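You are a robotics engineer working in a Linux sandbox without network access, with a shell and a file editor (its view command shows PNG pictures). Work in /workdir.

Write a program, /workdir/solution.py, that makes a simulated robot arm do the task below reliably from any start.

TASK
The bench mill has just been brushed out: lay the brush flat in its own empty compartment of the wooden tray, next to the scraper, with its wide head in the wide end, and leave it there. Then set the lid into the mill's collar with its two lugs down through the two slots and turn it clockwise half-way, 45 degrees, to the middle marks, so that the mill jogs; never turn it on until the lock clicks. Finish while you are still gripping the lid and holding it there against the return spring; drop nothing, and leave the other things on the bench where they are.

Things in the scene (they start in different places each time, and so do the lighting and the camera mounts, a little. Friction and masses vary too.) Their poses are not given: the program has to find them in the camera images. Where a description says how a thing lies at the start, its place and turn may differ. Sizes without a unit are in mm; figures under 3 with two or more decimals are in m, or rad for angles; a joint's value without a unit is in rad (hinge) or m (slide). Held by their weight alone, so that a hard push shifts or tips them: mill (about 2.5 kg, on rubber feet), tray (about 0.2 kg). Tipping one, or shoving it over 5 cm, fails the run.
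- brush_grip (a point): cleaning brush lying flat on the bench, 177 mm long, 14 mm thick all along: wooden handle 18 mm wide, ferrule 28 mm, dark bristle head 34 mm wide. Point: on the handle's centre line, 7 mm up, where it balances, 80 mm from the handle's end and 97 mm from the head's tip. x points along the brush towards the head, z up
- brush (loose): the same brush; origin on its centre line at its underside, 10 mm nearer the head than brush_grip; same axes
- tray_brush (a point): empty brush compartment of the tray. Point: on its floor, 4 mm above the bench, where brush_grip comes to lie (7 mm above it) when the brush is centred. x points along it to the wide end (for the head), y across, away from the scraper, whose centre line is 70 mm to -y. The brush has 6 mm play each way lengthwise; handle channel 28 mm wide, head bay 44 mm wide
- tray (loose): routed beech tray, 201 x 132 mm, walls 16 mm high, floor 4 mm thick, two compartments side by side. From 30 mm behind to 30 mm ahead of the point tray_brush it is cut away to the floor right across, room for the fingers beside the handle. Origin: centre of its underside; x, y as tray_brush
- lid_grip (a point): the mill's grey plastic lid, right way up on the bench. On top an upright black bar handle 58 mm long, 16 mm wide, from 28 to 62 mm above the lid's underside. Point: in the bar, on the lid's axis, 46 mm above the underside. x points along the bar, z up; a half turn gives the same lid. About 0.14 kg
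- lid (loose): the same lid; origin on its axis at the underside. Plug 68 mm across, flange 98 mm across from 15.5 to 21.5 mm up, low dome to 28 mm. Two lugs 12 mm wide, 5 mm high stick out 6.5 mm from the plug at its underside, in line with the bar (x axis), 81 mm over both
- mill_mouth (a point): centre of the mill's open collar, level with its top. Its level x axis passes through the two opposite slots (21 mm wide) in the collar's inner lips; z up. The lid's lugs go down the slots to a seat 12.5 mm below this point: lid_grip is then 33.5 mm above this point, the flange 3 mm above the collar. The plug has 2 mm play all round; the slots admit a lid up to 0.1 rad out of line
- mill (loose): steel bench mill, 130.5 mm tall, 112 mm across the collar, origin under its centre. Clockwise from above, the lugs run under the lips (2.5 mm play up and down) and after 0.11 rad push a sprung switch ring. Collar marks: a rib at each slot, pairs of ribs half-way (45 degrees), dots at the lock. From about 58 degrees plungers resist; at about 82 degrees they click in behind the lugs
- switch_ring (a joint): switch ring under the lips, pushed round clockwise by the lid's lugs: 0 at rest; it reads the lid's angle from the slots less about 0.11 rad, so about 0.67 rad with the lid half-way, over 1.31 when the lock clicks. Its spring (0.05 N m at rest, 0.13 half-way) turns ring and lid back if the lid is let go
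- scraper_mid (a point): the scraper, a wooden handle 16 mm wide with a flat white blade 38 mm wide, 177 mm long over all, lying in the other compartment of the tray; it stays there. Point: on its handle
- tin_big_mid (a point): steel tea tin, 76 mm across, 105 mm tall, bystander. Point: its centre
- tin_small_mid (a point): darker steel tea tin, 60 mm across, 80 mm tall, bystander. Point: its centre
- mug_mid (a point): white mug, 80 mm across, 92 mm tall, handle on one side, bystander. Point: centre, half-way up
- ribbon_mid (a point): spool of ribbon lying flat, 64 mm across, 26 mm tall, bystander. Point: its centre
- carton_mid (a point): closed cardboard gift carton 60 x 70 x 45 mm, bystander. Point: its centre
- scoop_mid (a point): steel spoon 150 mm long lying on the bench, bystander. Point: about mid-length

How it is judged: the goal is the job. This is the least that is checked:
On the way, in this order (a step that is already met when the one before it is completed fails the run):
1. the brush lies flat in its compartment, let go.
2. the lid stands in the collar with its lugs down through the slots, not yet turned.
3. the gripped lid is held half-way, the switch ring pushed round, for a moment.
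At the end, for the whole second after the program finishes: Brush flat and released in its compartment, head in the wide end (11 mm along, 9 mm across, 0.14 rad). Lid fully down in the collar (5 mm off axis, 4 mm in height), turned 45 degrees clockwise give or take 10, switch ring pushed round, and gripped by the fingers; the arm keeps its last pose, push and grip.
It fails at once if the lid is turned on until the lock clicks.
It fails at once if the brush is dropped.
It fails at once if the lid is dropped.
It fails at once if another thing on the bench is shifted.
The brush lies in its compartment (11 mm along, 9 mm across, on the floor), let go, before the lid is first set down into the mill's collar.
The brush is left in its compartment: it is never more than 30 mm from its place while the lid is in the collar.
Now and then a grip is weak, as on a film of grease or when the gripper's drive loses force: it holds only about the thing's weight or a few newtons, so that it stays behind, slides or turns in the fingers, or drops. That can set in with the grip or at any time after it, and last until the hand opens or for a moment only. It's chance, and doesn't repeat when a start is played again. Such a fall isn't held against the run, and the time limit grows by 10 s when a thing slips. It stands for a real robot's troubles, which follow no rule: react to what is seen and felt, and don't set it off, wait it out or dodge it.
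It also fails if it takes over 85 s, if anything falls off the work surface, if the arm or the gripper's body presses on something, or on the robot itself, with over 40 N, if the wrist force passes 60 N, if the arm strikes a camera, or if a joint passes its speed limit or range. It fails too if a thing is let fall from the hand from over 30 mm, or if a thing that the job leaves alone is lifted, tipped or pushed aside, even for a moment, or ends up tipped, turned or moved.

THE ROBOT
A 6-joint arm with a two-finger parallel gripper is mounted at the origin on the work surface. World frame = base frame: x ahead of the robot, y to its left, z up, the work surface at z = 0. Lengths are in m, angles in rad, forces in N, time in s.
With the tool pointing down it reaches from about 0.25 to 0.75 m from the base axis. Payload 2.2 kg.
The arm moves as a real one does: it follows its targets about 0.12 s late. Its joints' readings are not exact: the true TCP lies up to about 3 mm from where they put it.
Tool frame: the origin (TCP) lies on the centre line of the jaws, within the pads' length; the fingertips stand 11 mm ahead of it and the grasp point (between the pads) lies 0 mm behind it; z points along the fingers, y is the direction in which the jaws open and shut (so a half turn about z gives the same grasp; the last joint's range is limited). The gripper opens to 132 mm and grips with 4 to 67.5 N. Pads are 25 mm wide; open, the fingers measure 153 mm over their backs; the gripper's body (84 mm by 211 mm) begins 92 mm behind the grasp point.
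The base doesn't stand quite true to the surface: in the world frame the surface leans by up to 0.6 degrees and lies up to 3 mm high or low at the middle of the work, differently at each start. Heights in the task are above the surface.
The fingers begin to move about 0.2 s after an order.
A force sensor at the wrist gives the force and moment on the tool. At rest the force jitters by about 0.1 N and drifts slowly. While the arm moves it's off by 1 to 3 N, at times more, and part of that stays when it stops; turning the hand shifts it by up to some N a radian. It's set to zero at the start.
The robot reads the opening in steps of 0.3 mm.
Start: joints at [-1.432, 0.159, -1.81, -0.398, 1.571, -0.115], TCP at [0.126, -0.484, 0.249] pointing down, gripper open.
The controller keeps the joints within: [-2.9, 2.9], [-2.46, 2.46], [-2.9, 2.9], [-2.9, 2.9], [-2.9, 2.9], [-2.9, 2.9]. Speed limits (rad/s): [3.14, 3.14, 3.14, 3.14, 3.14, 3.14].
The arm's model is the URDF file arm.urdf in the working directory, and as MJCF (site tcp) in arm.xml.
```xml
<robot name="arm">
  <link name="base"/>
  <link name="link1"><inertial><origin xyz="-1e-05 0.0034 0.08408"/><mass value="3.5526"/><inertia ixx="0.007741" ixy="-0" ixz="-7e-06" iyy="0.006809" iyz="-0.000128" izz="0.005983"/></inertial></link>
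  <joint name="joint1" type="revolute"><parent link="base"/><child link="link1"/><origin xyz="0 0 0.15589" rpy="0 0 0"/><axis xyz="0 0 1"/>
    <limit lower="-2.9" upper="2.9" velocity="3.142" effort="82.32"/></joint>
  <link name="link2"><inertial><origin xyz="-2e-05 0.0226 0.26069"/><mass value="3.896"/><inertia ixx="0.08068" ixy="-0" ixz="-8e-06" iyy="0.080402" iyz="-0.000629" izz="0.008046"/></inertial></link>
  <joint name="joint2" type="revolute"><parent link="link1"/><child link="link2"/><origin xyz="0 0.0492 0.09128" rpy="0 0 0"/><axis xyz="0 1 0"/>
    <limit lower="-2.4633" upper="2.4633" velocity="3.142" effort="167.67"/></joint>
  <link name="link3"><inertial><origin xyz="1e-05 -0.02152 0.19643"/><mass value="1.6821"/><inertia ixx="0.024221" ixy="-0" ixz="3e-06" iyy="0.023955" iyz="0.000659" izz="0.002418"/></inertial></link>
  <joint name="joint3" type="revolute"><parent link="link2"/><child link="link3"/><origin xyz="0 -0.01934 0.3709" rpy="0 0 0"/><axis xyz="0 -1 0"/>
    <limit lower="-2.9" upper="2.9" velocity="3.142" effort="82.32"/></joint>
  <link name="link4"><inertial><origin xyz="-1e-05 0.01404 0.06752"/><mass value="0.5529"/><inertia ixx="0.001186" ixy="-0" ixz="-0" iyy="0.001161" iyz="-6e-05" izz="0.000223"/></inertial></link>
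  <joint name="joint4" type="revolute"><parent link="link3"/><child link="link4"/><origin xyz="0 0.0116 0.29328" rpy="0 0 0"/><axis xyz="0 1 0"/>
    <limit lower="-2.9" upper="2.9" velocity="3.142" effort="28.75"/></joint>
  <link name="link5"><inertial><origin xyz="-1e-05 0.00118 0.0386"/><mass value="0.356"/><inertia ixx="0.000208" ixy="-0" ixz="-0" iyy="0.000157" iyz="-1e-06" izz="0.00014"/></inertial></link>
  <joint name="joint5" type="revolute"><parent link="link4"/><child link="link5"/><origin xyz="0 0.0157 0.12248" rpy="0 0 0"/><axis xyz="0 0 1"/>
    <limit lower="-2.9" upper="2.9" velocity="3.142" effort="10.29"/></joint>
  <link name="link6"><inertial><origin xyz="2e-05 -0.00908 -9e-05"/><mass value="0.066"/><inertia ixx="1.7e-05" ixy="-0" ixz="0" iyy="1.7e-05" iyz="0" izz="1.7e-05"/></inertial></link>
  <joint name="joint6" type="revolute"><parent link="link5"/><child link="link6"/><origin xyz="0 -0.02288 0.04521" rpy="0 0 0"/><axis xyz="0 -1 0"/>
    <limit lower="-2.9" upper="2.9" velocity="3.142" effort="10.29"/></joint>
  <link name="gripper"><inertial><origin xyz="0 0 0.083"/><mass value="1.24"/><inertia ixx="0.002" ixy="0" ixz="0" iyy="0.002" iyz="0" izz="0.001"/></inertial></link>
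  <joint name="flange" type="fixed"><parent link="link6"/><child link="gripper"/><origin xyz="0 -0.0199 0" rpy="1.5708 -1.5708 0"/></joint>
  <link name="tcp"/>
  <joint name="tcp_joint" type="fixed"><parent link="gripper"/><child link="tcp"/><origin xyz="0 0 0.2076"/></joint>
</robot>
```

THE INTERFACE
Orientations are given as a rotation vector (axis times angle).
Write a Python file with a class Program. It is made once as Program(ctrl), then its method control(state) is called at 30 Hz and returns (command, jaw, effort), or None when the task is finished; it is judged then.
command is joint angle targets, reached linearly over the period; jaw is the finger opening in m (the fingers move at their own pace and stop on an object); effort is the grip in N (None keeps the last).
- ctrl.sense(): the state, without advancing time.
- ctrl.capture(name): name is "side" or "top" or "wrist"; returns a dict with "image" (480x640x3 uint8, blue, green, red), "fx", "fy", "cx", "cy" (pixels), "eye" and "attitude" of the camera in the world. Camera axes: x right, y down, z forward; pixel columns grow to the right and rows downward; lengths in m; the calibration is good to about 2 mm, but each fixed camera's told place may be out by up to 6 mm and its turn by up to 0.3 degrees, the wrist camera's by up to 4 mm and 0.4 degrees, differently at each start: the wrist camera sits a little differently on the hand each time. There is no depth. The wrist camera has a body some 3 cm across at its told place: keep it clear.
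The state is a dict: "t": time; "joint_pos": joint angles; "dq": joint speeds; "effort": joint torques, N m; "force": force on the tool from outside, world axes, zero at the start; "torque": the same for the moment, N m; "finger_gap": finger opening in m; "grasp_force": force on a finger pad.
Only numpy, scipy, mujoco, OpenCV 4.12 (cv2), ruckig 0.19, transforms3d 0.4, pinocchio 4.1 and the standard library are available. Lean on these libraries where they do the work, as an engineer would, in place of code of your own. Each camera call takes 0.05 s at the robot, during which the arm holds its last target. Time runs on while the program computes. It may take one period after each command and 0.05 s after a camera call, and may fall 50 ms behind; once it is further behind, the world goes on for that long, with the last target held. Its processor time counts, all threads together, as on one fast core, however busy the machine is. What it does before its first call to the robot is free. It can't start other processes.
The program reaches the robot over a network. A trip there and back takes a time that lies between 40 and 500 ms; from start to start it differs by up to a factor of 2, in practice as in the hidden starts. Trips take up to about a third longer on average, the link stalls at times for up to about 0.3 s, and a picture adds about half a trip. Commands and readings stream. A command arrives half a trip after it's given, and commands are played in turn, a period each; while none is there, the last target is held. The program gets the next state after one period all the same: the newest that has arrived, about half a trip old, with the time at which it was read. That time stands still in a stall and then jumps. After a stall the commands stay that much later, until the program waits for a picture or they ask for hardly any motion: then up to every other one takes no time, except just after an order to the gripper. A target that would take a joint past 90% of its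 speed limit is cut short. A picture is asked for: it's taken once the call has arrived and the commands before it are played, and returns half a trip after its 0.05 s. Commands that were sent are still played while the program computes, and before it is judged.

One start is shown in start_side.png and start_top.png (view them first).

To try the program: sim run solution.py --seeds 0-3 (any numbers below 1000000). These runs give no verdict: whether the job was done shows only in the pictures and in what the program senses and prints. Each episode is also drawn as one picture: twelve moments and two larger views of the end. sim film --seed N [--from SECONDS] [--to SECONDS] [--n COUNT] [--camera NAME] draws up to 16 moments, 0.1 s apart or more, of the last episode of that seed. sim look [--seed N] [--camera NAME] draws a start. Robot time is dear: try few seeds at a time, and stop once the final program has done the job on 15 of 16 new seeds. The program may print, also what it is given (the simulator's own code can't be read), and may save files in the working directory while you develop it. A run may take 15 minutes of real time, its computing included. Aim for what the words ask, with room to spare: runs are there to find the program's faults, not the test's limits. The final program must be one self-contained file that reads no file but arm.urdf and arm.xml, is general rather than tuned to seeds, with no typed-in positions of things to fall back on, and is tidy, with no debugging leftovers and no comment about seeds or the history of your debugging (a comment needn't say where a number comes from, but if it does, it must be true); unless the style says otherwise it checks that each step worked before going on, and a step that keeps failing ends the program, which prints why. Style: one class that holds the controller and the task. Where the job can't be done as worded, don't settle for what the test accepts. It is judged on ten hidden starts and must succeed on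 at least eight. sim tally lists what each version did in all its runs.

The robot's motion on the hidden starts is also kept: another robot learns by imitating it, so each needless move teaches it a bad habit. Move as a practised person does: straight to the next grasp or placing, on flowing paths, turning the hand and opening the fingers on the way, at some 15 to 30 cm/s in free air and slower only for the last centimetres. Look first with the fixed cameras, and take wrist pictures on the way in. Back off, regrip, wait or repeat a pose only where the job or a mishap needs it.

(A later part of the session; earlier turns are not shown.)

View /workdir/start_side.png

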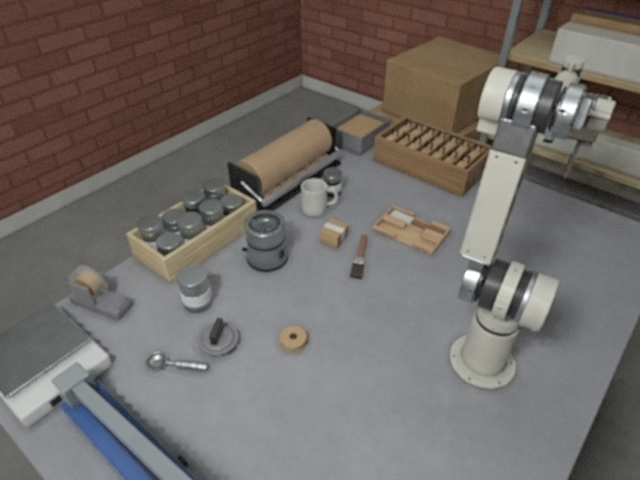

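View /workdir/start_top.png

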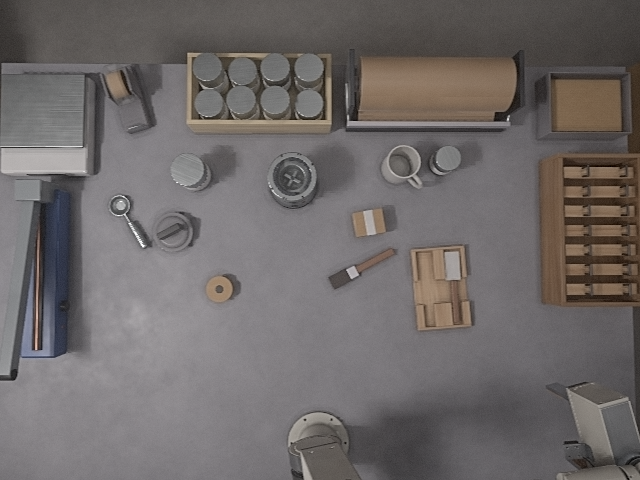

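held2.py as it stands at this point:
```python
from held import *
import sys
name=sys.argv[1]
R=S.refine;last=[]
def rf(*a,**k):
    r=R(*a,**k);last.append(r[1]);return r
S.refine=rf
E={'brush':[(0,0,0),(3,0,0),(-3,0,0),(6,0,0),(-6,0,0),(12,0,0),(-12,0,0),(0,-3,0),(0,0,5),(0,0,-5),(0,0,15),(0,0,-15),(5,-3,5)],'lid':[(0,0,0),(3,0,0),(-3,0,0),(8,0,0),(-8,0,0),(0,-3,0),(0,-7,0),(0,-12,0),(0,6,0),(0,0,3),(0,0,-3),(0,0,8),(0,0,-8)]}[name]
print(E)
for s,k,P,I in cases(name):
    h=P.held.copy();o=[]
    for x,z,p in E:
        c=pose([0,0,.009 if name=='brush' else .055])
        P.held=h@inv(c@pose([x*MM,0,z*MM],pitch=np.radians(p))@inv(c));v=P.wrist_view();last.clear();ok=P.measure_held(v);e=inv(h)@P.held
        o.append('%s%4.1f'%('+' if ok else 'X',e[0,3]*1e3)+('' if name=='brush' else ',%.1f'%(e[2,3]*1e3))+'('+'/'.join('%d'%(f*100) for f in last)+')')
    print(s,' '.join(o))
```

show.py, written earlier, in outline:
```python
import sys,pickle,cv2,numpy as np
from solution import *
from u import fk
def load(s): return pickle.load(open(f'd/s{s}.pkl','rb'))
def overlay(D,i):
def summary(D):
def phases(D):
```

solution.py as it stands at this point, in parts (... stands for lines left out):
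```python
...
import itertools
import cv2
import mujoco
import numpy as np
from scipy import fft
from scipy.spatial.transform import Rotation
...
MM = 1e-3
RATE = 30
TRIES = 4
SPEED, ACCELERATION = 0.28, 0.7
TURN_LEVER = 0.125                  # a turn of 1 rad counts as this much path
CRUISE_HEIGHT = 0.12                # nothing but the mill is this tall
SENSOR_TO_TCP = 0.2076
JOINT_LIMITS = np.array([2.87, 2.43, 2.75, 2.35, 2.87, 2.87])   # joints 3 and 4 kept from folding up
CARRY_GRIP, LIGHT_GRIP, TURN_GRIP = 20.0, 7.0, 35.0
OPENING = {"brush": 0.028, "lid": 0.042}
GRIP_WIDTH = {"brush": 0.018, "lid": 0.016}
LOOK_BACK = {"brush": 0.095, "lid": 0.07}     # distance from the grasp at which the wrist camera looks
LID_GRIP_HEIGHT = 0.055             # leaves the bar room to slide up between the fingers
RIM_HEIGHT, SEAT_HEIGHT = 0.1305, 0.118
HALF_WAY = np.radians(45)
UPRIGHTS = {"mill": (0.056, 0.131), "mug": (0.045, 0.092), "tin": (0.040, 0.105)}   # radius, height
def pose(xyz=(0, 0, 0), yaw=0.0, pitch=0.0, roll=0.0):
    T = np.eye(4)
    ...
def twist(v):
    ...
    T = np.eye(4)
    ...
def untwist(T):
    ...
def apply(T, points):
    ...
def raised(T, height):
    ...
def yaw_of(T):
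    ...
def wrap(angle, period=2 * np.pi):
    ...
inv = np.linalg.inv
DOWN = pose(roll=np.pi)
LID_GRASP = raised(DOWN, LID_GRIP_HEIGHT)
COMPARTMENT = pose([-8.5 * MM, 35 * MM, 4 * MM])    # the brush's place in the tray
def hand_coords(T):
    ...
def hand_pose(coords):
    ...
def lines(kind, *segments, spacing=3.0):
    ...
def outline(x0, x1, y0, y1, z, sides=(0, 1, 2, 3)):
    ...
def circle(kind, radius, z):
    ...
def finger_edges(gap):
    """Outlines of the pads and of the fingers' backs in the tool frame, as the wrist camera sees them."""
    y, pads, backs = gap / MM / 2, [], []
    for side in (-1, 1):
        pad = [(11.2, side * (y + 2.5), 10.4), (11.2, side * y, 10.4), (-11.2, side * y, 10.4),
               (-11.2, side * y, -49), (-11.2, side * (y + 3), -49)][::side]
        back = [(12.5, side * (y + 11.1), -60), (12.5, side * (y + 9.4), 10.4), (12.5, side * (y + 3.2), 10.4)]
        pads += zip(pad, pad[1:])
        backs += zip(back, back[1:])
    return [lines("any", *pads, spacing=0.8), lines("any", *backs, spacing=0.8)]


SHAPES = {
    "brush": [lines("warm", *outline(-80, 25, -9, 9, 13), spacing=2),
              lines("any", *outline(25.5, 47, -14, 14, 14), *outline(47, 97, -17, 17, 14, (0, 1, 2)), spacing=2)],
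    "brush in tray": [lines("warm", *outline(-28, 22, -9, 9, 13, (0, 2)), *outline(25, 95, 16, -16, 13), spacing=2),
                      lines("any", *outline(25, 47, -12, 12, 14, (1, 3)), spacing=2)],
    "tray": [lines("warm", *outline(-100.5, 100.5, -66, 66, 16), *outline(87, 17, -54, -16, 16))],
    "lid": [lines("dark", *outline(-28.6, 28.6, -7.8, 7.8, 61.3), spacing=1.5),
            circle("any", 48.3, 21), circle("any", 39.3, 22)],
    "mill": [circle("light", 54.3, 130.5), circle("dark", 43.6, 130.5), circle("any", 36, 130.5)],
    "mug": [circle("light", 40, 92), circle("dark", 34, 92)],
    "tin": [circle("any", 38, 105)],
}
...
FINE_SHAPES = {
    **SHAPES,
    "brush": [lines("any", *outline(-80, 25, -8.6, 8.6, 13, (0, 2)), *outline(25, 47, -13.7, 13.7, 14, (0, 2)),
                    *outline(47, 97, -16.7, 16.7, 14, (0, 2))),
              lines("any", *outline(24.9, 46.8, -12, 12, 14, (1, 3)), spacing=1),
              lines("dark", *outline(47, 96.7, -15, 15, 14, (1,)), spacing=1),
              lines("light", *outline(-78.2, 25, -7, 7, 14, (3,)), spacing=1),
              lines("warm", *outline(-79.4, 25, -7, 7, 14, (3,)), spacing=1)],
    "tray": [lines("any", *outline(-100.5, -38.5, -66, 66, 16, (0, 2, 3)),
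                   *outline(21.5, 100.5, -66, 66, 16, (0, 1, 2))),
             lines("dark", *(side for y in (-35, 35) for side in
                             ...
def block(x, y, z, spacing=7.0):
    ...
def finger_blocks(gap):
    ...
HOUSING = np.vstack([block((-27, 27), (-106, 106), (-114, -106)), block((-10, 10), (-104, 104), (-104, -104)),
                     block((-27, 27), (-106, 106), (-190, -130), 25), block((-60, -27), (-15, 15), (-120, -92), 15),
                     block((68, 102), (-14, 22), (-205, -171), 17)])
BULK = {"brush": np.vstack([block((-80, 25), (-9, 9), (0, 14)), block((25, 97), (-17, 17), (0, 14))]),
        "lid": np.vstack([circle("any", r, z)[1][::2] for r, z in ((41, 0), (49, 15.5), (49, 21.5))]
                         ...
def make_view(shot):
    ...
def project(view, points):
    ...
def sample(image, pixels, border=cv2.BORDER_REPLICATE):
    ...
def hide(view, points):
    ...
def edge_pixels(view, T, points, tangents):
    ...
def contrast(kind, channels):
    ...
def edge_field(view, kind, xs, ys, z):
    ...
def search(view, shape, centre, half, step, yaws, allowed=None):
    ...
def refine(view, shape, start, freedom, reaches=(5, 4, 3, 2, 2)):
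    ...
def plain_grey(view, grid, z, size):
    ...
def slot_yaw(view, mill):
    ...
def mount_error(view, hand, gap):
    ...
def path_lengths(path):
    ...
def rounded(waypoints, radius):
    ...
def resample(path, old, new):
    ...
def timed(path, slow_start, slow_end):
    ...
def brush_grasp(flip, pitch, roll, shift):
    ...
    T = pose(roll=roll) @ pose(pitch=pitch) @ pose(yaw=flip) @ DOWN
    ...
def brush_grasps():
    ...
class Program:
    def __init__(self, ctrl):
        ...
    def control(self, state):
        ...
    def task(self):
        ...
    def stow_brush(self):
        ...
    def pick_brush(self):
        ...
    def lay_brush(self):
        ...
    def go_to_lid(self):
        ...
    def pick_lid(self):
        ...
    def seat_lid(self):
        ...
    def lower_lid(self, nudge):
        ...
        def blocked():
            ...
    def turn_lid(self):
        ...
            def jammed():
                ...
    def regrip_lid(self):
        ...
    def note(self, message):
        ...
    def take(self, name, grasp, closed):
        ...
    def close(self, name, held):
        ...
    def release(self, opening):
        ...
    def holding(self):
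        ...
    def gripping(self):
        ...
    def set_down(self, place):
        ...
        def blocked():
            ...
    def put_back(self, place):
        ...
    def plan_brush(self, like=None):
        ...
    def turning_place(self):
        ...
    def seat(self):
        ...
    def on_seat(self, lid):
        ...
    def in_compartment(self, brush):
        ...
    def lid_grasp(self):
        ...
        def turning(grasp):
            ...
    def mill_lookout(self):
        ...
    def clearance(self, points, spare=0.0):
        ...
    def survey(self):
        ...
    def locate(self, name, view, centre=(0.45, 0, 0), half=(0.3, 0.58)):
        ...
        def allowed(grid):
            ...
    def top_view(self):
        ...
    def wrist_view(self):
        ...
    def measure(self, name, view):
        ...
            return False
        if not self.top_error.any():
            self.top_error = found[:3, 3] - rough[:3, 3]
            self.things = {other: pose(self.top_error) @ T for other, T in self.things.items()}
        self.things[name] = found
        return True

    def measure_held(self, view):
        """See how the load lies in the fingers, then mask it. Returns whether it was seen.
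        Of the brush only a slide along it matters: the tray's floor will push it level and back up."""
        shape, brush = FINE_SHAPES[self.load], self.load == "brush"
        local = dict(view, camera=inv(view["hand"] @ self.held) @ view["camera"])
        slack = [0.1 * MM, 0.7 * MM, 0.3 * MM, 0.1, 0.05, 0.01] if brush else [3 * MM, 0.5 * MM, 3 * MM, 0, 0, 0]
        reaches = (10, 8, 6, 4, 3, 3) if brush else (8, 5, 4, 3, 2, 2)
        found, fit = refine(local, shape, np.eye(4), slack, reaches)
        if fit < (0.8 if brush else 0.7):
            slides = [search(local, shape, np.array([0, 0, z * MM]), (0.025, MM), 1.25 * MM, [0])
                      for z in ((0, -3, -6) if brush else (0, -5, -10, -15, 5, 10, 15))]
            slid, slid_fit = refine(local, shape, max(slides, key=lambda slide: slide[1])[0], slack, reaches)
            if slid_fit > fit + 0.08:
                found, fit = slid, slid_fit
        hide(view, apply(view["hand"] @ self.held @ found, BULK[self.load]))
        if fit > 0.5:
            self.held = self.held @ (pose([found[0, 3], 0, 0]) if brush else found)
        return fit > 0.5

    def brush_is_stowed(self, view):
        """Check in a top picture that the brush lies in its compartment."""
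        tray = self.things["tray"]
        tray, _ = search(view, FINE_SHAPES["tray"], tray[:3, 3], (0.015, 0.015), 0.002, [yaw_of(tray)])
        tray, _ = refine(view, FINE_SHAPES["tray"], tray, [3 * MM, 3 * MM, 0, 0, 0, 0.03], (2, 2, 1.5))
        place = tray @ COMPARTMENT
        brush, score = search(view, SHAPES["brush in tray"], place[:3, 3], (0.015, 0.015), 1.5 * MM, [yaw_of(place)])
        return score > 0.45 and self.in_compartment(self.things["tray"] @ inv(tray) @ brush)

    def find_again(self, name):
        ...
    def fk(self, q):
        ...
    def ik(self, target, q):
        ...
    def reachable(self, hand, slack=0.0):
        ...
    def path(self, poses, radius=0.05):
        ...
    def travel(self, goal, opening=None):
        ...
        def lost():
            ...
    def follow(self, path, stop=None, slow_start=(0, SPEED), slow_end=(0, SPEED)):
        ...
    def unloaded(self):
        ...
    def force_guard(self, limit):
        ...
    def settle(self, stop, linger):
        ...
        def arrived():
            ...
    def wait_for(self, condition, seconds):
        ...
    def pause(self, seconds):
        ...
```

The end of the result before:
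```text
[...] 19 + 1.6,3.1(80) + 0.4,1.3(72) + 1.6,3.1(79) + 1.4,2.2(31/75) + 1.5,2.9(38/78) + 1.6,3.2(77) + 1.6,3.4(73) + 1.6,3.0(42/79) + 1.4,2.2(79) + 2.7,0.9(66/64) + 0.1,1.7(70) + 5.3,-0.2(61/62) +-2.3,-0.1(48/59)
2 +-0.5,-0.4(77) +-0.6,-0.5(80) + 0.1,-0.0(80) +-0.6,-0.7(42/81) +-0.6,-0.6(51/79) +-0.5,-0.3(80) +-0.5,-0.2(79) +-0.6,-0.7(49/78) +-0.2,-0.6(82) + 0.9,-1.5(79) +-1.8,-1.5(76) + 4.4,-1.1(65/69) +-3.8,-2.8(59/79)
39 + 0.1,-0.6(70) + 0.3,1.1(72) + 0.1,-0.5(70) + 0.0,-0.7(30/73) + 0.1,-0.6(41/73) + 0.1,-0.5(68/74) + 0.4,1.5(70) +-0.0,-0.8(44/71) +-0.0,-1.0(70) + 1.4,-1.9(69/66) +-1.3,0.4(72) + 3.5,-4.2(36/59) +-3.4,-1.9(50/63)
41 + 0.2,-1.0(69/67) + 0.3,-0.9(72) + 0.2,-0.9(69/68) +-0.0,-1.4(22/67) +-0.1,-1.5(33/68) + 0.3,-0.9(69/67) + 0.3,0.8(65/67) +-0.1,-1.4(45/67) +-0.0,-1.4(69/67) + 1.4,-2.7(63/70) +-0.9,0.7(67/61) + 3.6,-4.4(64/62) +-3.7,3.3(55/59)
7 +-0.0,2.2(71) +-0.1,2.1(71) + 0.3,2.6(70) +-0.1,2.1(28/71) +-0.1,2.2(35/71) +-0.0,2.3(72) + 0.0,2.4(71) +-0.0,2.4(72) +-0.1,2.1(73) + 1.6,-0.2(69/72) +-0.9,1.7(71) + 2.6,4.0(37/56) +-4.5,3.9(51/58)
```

```bash
cd /workdir && python3 - <<'P'
s=open('solution.py').read()
a=s.index("    def measure_held(self, view):");b=s.index("    def brush_is_stowed")
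s=s[:a]+'''    def measure_held(self, view):
        """See how the load lies in the fingers, then mask it. Returns whether it was seen.
        Of the brush only a slide along it matters: the tray's floor will push it level and back up."""
        local = dict(view, camera=inv(view["hand"] @ self.held) @ view["camera"])
        if self.load == "brush":
            slide, _ = search(local, SHAPES["ferrule"], np.zeros(3), (0.025, 0), MM, [0])
            found, fit = refine(local, FINE_SHAPES["brush"], slide, [0.1 * MM, 0.7 * MM, 0.3 * MM, 0.1, 0.05, 0.01],
                                (10, 8, 6, 4, 3, 3))
        else:
            slides = [search(local, SHAPES["lid"], np.array([0, 0, z * MM]), (0.025, MM), 1.25 * MM, [0])
                      for z in range(-15, 16, 5)]
            found, fit = refine(local, SHAPES["lid"], max(slides, key=lambda result: result[1])[0],
                                [3 * MM, 0.5 * MM, 3 * MM, 0, 0, 0])
            slide = found
        hide(view, apply(view["hand"] @ self.held @ found, BULK[self.load]))
        if fit > 0.5:
            self.held = self.held @ slide
        return fit > 0.5

'''+s[b:]
s=s.replace('''    "tray": [lines("warm", *outline(-100.5''','''    "ferrule": [lines("warm", *outline(-80, 24.9, -6, 6, 14, (1,)), spacing=1),
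                lines("light", *outline(25, 46.8, -6, 6, 14, (1,)), spacing=1),
                lines("any", *outline(24.9, 46.8, -6, 6, 14, (1, 3)), spacing=1)],
    "tray": [lines("warm", *outline(-100.5''')
open('solution.py','w').write(s)
P
time python3 held2.py brush; time python3 held2.py lid
```

```text
[(0, 0, 0), (3, 0, 0), (-3, 0, 0), (6, 0, 0), (-6, 0, 0), (12, 0, 0), (-12, 0, 0), (0, -3, 0), (0, 0, 5), (0, 0, -5), (0, 0, 15), (0, 0, -15), (5, -3, 5)]
16 +-1.0(87) +-1.0(87) +-1.0(87) +-1.0(87) +-1.0(87) +-1.0(87) +-1.0(87) +-1.0(97) +-0.2(77) +-1.8(77) + 2.3(58) +-1.4(88) +-0.5(94)
19 +-1.0(68) +-1.0(68) +-1.0(68) +-1.0(68) +-1.0(68) +-1.0(68) +-1.0(68) + 3.0(65) + 4.8(59) X-0.8(41) X 2.3(42) +-12.0(53) X-4.5(47)
19 +-0.0(80) + 0.0(80) +-0.0(80) +-0.0(80) +-0.0(80) +-0.0(80) +-0.0(80) + 3.0(59) + 4.8(61) +-4.8(59) X 2.3(44) +-11.0(54) + 8.5(62)
2 +-1.0(79) +-1.0(79) +-1.0(79) +-1.0(79) +-1.0(79) +-1.0(79) +-1.0(79) + 0.0(72) + 1.8(59) +-2.8(70) + 7.2(62) +-5.2(60) + 2.5(64)
39 +-1.0(68) +-1.0(68) +-1.0(68) +-1.0(68) +-1.0(68) +-1.0(68) +-1.0(68) +-7.0(76) +-6.2(64) X-0.8(42) +-12.2(60) +18.0(67) X-4.5(39)
41 + 0.0(94) + 0.0(94) + 0.0(94) + 0.0(94) + 0.0(94) +-0.0(94) +-0.0(94) +-2.0(60) +-2.2(56) + 0.2(94) +-1.5(58) X-2.3(45) +-3.5(70)
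7 + 0.0(80) + 0.0(80) + 0.0(80) + 0.0(80) + 0.0(80) + 0.0(80) + 0.0(80) +-2.0(72) +-2.2(66) + 0.2(80) +-1.5(68) + 0.6(50) +-3.5(70)
[(0, 0, 0), (3, 0, 0), (-3, 0, 0), (8, 0, 0), (-8, 0, 0), (0, -3, 0), (0, -7, 0), (0, -12, 0), (0, 6, 0), (0, 0, 3), (0, 0, -3), (0, 0, 8), (0, 0, -8)]
16 + 0.5,1.2(78) + 0.6,1.3(80) + 0.6,1.3(79) + 0.6,1.3(80) + 0.6,1.3(79) + 0.5,1.2(79) + 0.6,1.4(81) + 0.6,1.4(81) + 0.5,1.2(78) + 1.9,-0.0(69) +-1.4,-0.3(74) + 4.5,-0.8(59) +-3.3,-0.7(68)
19 + 0.4,0.6(76) + 0.4,0.6(76) + 1.4,2.2(77) + 0.4,0.6(76) + 1.4,2.2(77) + 0.4,0.6(73) + 0.4,0.7(76) + 0.4,0.7(76) + 0.4,0.6(73) + 1.8,-0.6(64) +-1.0,0.4(71) + 4.1,-2.1(61) +-2.4,-0.0(63)
2 +-0.6,-0.6(78) +-0.6,-0.6(80) +-0.6,-0.6(78) +-0.6,-0.6(80) +-0.6,-0.6(78) +-0.6,-0.5(81) +-0.6,-0.7(80) +-0.6,-0.7(80) +-0.7,-0.8(78) + 0.8,-1.7(78) +-2.0,-2.0(79) + 3.3,-2.9(69) +-3.7,-2.7(79)
39 + 0.0,-0.6(74) + 0.0,-0.6(75) + 0.1,-0.6(73) + 0.0,-0.6(75) + 0.1,-0.6(73) + 0.0,-0.7(74) + 0.0,-0.8(73) + 0.0,-0.8(73) + 0.0,-0.7(74) + 0.8,0.9(58) +-1.3,0.5(71) + 2.7,-5.4(59) +-3.4,-2.1(65)
41 +-0.1,-1.5(66) +-0.0,-1.4(68) +-0.0,-1.5(67) +-0.0,-1.4(68) +-0.0,-1.5(67) +-0.1,-1.5(66) +-0.1,-1.5(67) +-0.1,-1.5(67) +-0.1,-1.5(65) + 1.0,-0.0(65) +-1.4,0.1(69) + 2.8,-5.6(59) +-2.7,-1.9(58)
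7 +-0.2,2.0(73) +-1.5,0.6(67) +-0.2,2.1(73) +-1.5,0.6(67) +-0.2,2.1(73) +-1.5,0.6(67) +-1.6,0.4(66) +-1.6,0.4(66) +-0.2,2.1(71) + 0.5,2.7(73) +-1.0,1.8(69) + 2.0,3.8(57) +-4.6,3.9(50)

real	0m8.848s
user	0m9.038s
sys	0m0.391s

real	0m14.271s
user	0m14.584s
sys	0m0.324s
```

```bash
cd /workdir && python3 -c "
from show import *
D=load(41);trace(D,21.2,27,3);print(D['things']['mill'][:3,3])
D=load(19);trace(D,34.4,37.5,3)"
```

View /workdir/pics/film_18_41.png

```text
21.29 t_lid/lower_lid/follow [492.  171.1 214.6] [491.  171.6 214.2] 27.0 [ 0.1 -0.6 -1.3] [-1.4 -0.9  0.4] 16.0 20.0
21.39 t_lid/lower_lid/follow [497.5 169.1 214.6] [491.  171.4 214.4] 27.0 [ 0.3 -0.6 -1.3] [-1.5 -1.5  1. ] 16.0 20.0
21.50 t_lid/lower_lid/follow [509.6 164.7 214.6] [491.1 171.4 214.8] 27.0 [ 0.3 -0.7 -1.3] [-2.1 -1.5 -0.3] 16.0 20.0
21.59 t_lid/lower_lid/follow [528.1 158.  214.6] [491.1 171.4 214.8] 27.0 [ 0.3 -0.7 -1.4] [-1.5 -1.8  0.3] 16.0 20.0
21.70 t_lid/lower_lid/follow [549.5 150.3 214. ] [491.1 171.4 214.8] 27.0 [ 0.2 -0.5 -1.4] [-1.9 -0.9  0.8] 16.0 7.0
21.78 t_lid/lower_lid/follow [565.3 144.6 209.5] [491.3 170.8 214.8] 27.0 [ 0.6 -0.4 -1.7] [ 2.7 -0.4  1.1] 16.0 7.0
21.91 t_lid/lower_lid/follow [572.5 142.  201. ] [498.9 168.1 216.6] 27.1 [-0.8 -1.  -3.1] [ 1.4  8.4 -0.2] 16.0 7.0
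21.98 t_lid/lower_lid/follow [573.9 141.4 195.3] [507.9 165.4 217.3] 27.1 [-1.4 -1.1 -2.2] [1.4 9.1 1.1] 16.0 7.0
22.03 t_lid/lower_lid/follow [574.  141.4 192.7] [517.6 162.1 217.5] 27.1 [-0.4  0.4 -1.5] [2.2 7.4 0.7] 16.0 7.0
22.20 t_lid/lower_lid/follow [574.  141.4 190.5] [551.  150.1 216.4] 27.0 [ 0.6 -0.  -1. ] [-5.3 -9.6  1.1] 16.0 7.0
22.30 t_lid/lower_lid/follow [574.  141.4 188.3] [565.7 144.4 211.3] 26.9 [ 1.6 -0.9 -0.7] [ -6.6 -18.3   0.6] 16.0 7.0
22.37 t_lid/lower_lid/follow [574.  141.4 186.1] [569.6 142.  204.6] 26.9 [ 1.  -1.6 -1.4] [-9.  -9.1  0.2] 16.0 7.0
22.45 t_lid/lower_lid/follow [574.  141.4 183.9] [572.3 141.  198.1] 26.9 [ 0.9 -1.8 -1.5] [-5.5 -4.6  0.9] 16.0 7.0
22.58 t_lid/lower_lid/follow [574.  141.4 181.7] [575.5 141.4 195.6] 27.0 [ 0.2 -0.8 -1.6] [-0.1 -2.   0.5] 16.0 7.0
22.68 t_lid/lower_lid/follow [574.  141.4 179.5] [575.8 141.4 193.5] 27.0 [ 0.1 -0.9 -1.6] [-3.  -1.1  0. ] 16.0 7.0
22.79 t_lid/lower_lid/follow [574.  141.4 177.3] [574.9 141.3 189.8] 27.0 [-0.3 -1.1 -1.8] [-2.8 -0.2  0.1] 16.0 7.0
22.89 t_lid/lower_lid/follow [574.  141.4 175.1] [574.5 141.2 186.9] 27.0 [ 0.3 -1.2 -1.9] [-1.1 -1.1  0.3] 16.0 7.0
22.98 t_lid/lower_lid/follow [574.  141.4 173.1] [574.4 141.2 184.5] 27.0 [ 0.4 -0.5 -1.7] [-1.6 -0.2  0.3] 16.0 7.0
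23.10 t_lid/lower_lid/follow [574.  141.4 172. ] [574.2 141.2 181.7] 27.0 [ 0.2 -0.7 -1.3] [-1.6 -0.7  0.4] 16.0 7.0
23.19 er_lid/settle/wait_for [574.  141.4 171.8] [574.2 141.2 179.6] 27.0 [ 0.1 -0.9 -1.3] [-1.7 -0.9  1.5] 16.0 7.0
23.30 at_lid/lower_lid/pause [574.  141.4 171.8] [575.  141.4 178.7] 27.0 [-2.3 -0.1  6.5] [ 8.  54.7 -1.9] 16.0 7.0
23.40 at_lid/lower_lid/pause [574.  141.4 171.8] [576.2 141.5 178.5] 27.0 [-4.5 -1.1 13.7] [-13.6 111.7   0.1] 16.0 7.0
23.50 turn_lid/follow [574.  141.4 174. ] [576.9 141.7 177.8] 27.0 [-4.4  0.4 14.5] [25.3 98.   0.7] 16.0 7.0
23.61 turn_lid/follow [574.  141.4 178.2] [577.2 141.9 176.9] 27.0 [-3.3  0.9 14.7] [33.8 80.8  0.7] 16.0 7.0
23.69 turn_lid/follow [574.  141.4 178.9] [577.3 141.9 176.7] 27.0 [-3.4  0.9 14.8] [37.2 80.9  0.8] 16.0 7.0
23.81 turn_lid/follow [574.  141.4 178.9] [577.3 141.9 176.7] 27.0 [-3.7  0.7 15.1] [28.5 87.   0. ] 15.7 35.0
23.91 turn_lid/follow [573.9 141.4 178.9] [577.3 141.9 176.7] 27.0 [-3.8  0.8 15. ] [29.3 86.3  0.5] 15.7 35.0
23.99 turn_lid/follow [573.9 141.3 178.9] [577.1 141.8 176.7] 26.2 [ 1.8  0.4 14.8] [ 22.9 -52.1  16. ] 15.7 35.0
24.07 turn_lid/follow [573.9 141.3 178.9] [576.6 141.7 176.8] 23.7 [ 1.5 -0.6 12.7] [  2.6 -59.6  12.8] 15.7 35.0
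24.20 turn_lid/follow [573.9 141.3 178.9] [576.4 141.9 176.8] 19.2 [ 0.4  3.2 12.4] [ 67.8 -58.7  19.1] 15.7 35.0
24.30 turn_lid/follow [573.8 141.3 178.9] [576.4 142.  176.8] 16.1 [ 1.5  2.7 13.6] [ 75.4 -64.9  18.9] 15.7 35.0
24.39 turn_lid/follow [573.8 141.3 178.9] [576.4 142.  176.9] 12.3 [ 1.9  2.5 10.5] [ 77.6 -80.7  18.9] 15.7 35.0
24.49 turn_lid/follow [573.8 141.3 178.9] [576.3 141.9 176.9] 7.8 [ 2.6  2.4 10.3] [ 52.8 -84.3  19.9] 15.7 35.0
24.57 turn_lid/follow [573.8 141.3 178.9] [576.3 141.9 176.9] 4.4 [ 1.8  0.8 11.2] [ 29.1 -85.5  20.6] 15.7 35.0
24.69 turn_lid/follow [573.8 141.3 178.9] [576.3 141.8 176.9] -1.3 [ 2.  -0.2 10.3] [-12.1 -87.9  21.7] 15.7 35.1
24.81 rn_lid/settle/wait_for [573.8 141.3 178.9] [576.3 141.7 176.9] -6.7 [ 2.3 -0.6  9.3] [-49.2 -85.2  23.8] 15.7 35.1
24.90 rn_lid/settle/wait_for [573.8 141.3 178.9] [576.3 141.6 176.9] -10.9 [ 2.7 -1.9 10.4] [-63.3 -78.3  24.2] 15.7 35.1
25.00 rn_lid/settle/wait_for [573.8 141.3 178.9] [576.3 141.5 176.9] -14.8 [ 1.5 -2.9 10.3] [-74.6 -72.7  25.7] 15.7 35.1
25.10 rn_lid/settle/wait_for [573.8 141.3 178.9] [576.2 141.4 176.9] -16.9 [ 1.3 -2.8 10.3] [-81.3 -69.4  25.5] 15.7 35.1
25.19 rn_lid/settle/wait_for [573.8 141.3 178.9] [576.2 141.4 176.9] -17.5 [ 1.7 -2.3 10.1] [-80.8 -70.2  25.9] 15.7 35.1
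25.31 rn_lid/settle/wait_for [573.8 141.3 178.9] [576.2 141.4 176.9] -17.7 [ 1.6 -2.5  9.8] [-81.2 -69.8  25.2] 15.7 35.1
25.38 rn_lid/settle/wait_for [573.8 141.3 178.9] [576.2 141.4 176.9] -17.7 [ 1.8 -2.4  9.9] [-81.  -70.8  26.3] 15.7 35.1
25.43 rn_lid/settle/wait_for [573.8 141.3 178.9] [576.2 141.4 176.9] -17.7 [ 1.6 -2.4 10. ] [-81.  -71.   24.4] 15.7 35.1
25.59 rn_lid/settle/wait_for [573.8 141.3 178.9] [576.2 141.4 176.9] -17.7 [ 1.6 -2.4  9.9] [-80.6 -71.3  25.9] 15.7 35.1
25.68 rn_lid/settle/wait_for [573.8 141.3 178.9] [576.2 141.4 176.9] -17.7 [ 1.7 -2.4 10. ] [-80.7 -70.7  25.5] 15.7 35.1
25.79 rn_lid/settle/wait_for [573.8 141.3 178.9] [576.2 141.4 176.9] -17.7 [ 1.7 -2.4 10. ] [-81.3 -70.8  26.2] 15.7 35.1
25.89 rn_lid/settle/wait_for [573.8 141.3 178.9] [576.2 141.4 176.9] -17.7 [ 1.7 -2.3 10. ] [-81.2 -71.2  25.7] 15.7 35.1
25.99 rn_lid/settle/wait_for [573.8 141.3 178.9] [576.2 141.4 176.9] -17.7 [ 1.6 -2.5 10. ] [-80.9 -70.9  26.3] 15.7 35.1
26.11 rn_lid/settle/wait_for [573.8 141.3 178.9] [576.2 141.4 176.9] -17.7 [ 1.7 -2.4 10. ] [-81.1 -71.7  25.3] 15.7 35.1
26.21 rn_lid/settle/wait_for [573.8 141.3 178.9] [576.2 141.4 176.9] -17.7 [ 1.8 -2.3 10. ] [-81.  -71.2  25.9] 15.7 35.1
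[0.6 0.1 0. ]
34.40 t_lid/lower_lid/follow [518.1 113.6 209.2] [462.9 159.9 211.5] 6.9 [-1.6  0.  -2.9] [ 1.3 18.8 -0.2] 16.0 7.0
34.52 t_lid/lower_lid/follow [526.6 106.2 201.8] [472.8 152.6 213.8] 6.9 [-0.7  1.2 -0.7] [ 8.5  7.  -0.4] 16.0 7.0
34.62 t_lid/lower_lid/follow [529.1 104.  194.4] [487.2 141.2 214.2] 6.8 [-0.9  1.2 -1. ] [ 5.5  4.4 -0.4] 16.0 7.0
34.71 t_lid/lower_lid/follow [529.3 103.8 191.1] [502.3 128.  213.7] 6.7 [-2.1  0.8 -1.5] [-1.6 -2.4  0.4] 16.0 7.0
34.80 t_lid/lower_lid/follow [529.3 103.8 188.9] [516.3 115.7 211.6] 6.5 [ 0.8 -1.  -0.3] [ -6.7 -12.9   0.5] 16.0 7.0
34.90 t_lid/lower_lid/follow [529.3 103.8 186.7] [524.2 106.8 203.5] 6.4 [ 1.4  0.6 -2. ] [-8.4 -8.7  0. ] 16.0 7.0
35.01 t_lid/lower_lid/follow [529.3 103.8 184.5] [529.2 103.6 196.2] 6.4 [ 0.5 -0.1 -1.8] [-3.4 -3.7 -0.5] 16.0 7.0
35.11 t_lid/lower_lid/follow [529.3 103.8 182.3] [531.3 103.6 193.6] 6.4 [-0.3 -0.5 -0.8] [ 1.9 -4.7  0.2] 16.0 7.0
35.19 t_lid/lower_lid/follow [529.3 103.8 180.1] [530.7 103.5 191.1] 6.5 [-0.1  0.4 -1.1] [ 0.1 -0.8  0.3] 16.0 7.0
35.29 t_lid/lower_lid/follow [529.3 103.8 177.9] [530.1 103.5 188.3] 6.5 [-0.5  0.4 -1.9] [ 0.7 -0.6 -0.1] 16.0 7.0
35.29 t_lid/lower_lid/follow [529.3 103.8 175.7] [530.1 103.5 188.3] 6.5 [-0.5  0.4 -1.9] [ 0.7 -0.6 -0.1] 16.0 7.0
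35.51 t_lid/lower_lid/follow [529.3 103.8 173.5] [529.7 103.4 182.8] 6.5 [-0.4  0.1 -0.8] [ 1.5 -0.7  0.2] 16.0 7.0
35.58 t_lid/lower_lid/follow [529.3 103.8 171.3] [529.4 103.4 181.3] 6.5 [-0.2  0.  -1.3] [ 0.9 -0.  -0.3] 16.0 7.0
35.69 t_lid/lower_lid/follow [529.3 103.8 169.8] [529.6 103.4 180. ] 6.5 [ 0.   0.  -1.3] [ 2.1 -1.6 -0.2] 16.0 7.0
35.81 t_lid/lower_lid/follow [529.3 103.8 169.3] [529.5 103.4 177.5] 6.5 [-0.4 -0.2 -1.8] [ 0.8 -0.6 -0.2] 16.0 7.0
35.91 er_lid/settle/wait_for [529.3 103.8 169.3] [529.4 103.4 175.1] 6.5 [-0.1  0.4 -0.8] [ 0.8 -0.6 -1. ] 16.0 7.0
35.99 at_lid/lower_lid/pause [529.3 103.8 169.3] [530.  103.5 174. ] 6.5 [-2.3 -0.1  6.4] [-1.5 54.5  0.4] 16.0 7.0
36.11 at_lid/lower_lid/pause [529.3 103.8 169.3] [531.2 103.6 173.6] 6.5 [-6.   0.6 12.2] [  6.2 120.2  -1. ] 16.0 7.0
36.20 turn_lid/follow [529.3 103.8 170.3] [531.7 103.6 173. ] 6.5 [-4.6  0.4 12.5] [13.1 98.9 -1.9] 16.0 7.0
36.30 turn_lid/follow [529.3 103.8 173.1] [531.9 103.7 172.7] 6.5 [-4.7  0.5 12.8] [14.6 97.4 -1.1] 16.0 7.0
36.42 turn_lid/follow [529.3 103.8 173.7] [531.9 103.7 172.7] 6.5 [-5.2  0.4 13.2] [ 11.4 109.3  -2. ] 15.7 35.0
36.51 turn_lid/follow [529.2 103.8 173.7] [531.9 103.7 172.7] 6.5 [-5.2  0.4 13.4] [ 11.4 109.   -1.9] 15.7 35.0
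36.61 turn_lid/follow [529.1 103.9 173.7] [531.9 103.7 172.7] 6.1 [-3.   1.1 12.3] [31.3 59.1 13.1] 15.7 35.0
36.72 turn_lid/follow [529.1 103.9 173.7] [531.7 103.7 172.7] 3.2 [-0.2  0.2 14.4] [17.4 -4.4 15.2] 15.7 35.0
36.80 turn_lid/follow [529.  103.9 173.7] [531.6 103.8 172.7] -0.0 [ 0.7  1.9 13.4] [ 43.1 -30.3  19.3] 15.7 35.0
36.89 turn_lid/follow [529.  104.  173.7] [531.6 103.9 172.7] -3.9 [-0.   1.9 14.5] [ 46.4 -30.8  19.8] 15.7 35.0
37.00 turn_lid/follow [528.9 104.  173.7] [531.6 103.9 172.7] -8.5 [ 0.4  2.5 14.2] [ 47.5 -34.2  19.9] 15.7 35.0
37.07 turn_lid/follow [528.9 104.1 173.7] [531.6 103.9 172.7] -11.5 [ 0.2  2.5 13.9] [ 47.8 -41.2  19.8] 15.7 35.0
37.21 turn_lid/follow [528.8 104.1 173.7] [531.6 103.9 172.7] -18.0 [ 0.9  2.6 13.9] [ 29.2 -36.6  21.9] 15.7 35.0
37.29 turn_lid/follow [528.8 104.2 173.7] [531.6 103.8 172.7] -21.7 [-0.3  0.6 15. ] [  4.1 -19.4  22.8] 15.7 35.0
37.41 turn_lid/follow [528.8 104.2 173.7] [531.6 103.8 172.7] -26.8 [-1.2 -0.5 15.2] [-32.2  13.4  24.9] 15.7 35.0
37.49 rn_lid/settle/wait_for [528.8 104.2 173.7] [531.6 103.7 172.7] -30.6 [-1.5 -1.3 15.7] [-56.9  37.2  26.2] 15.7 35.0
```

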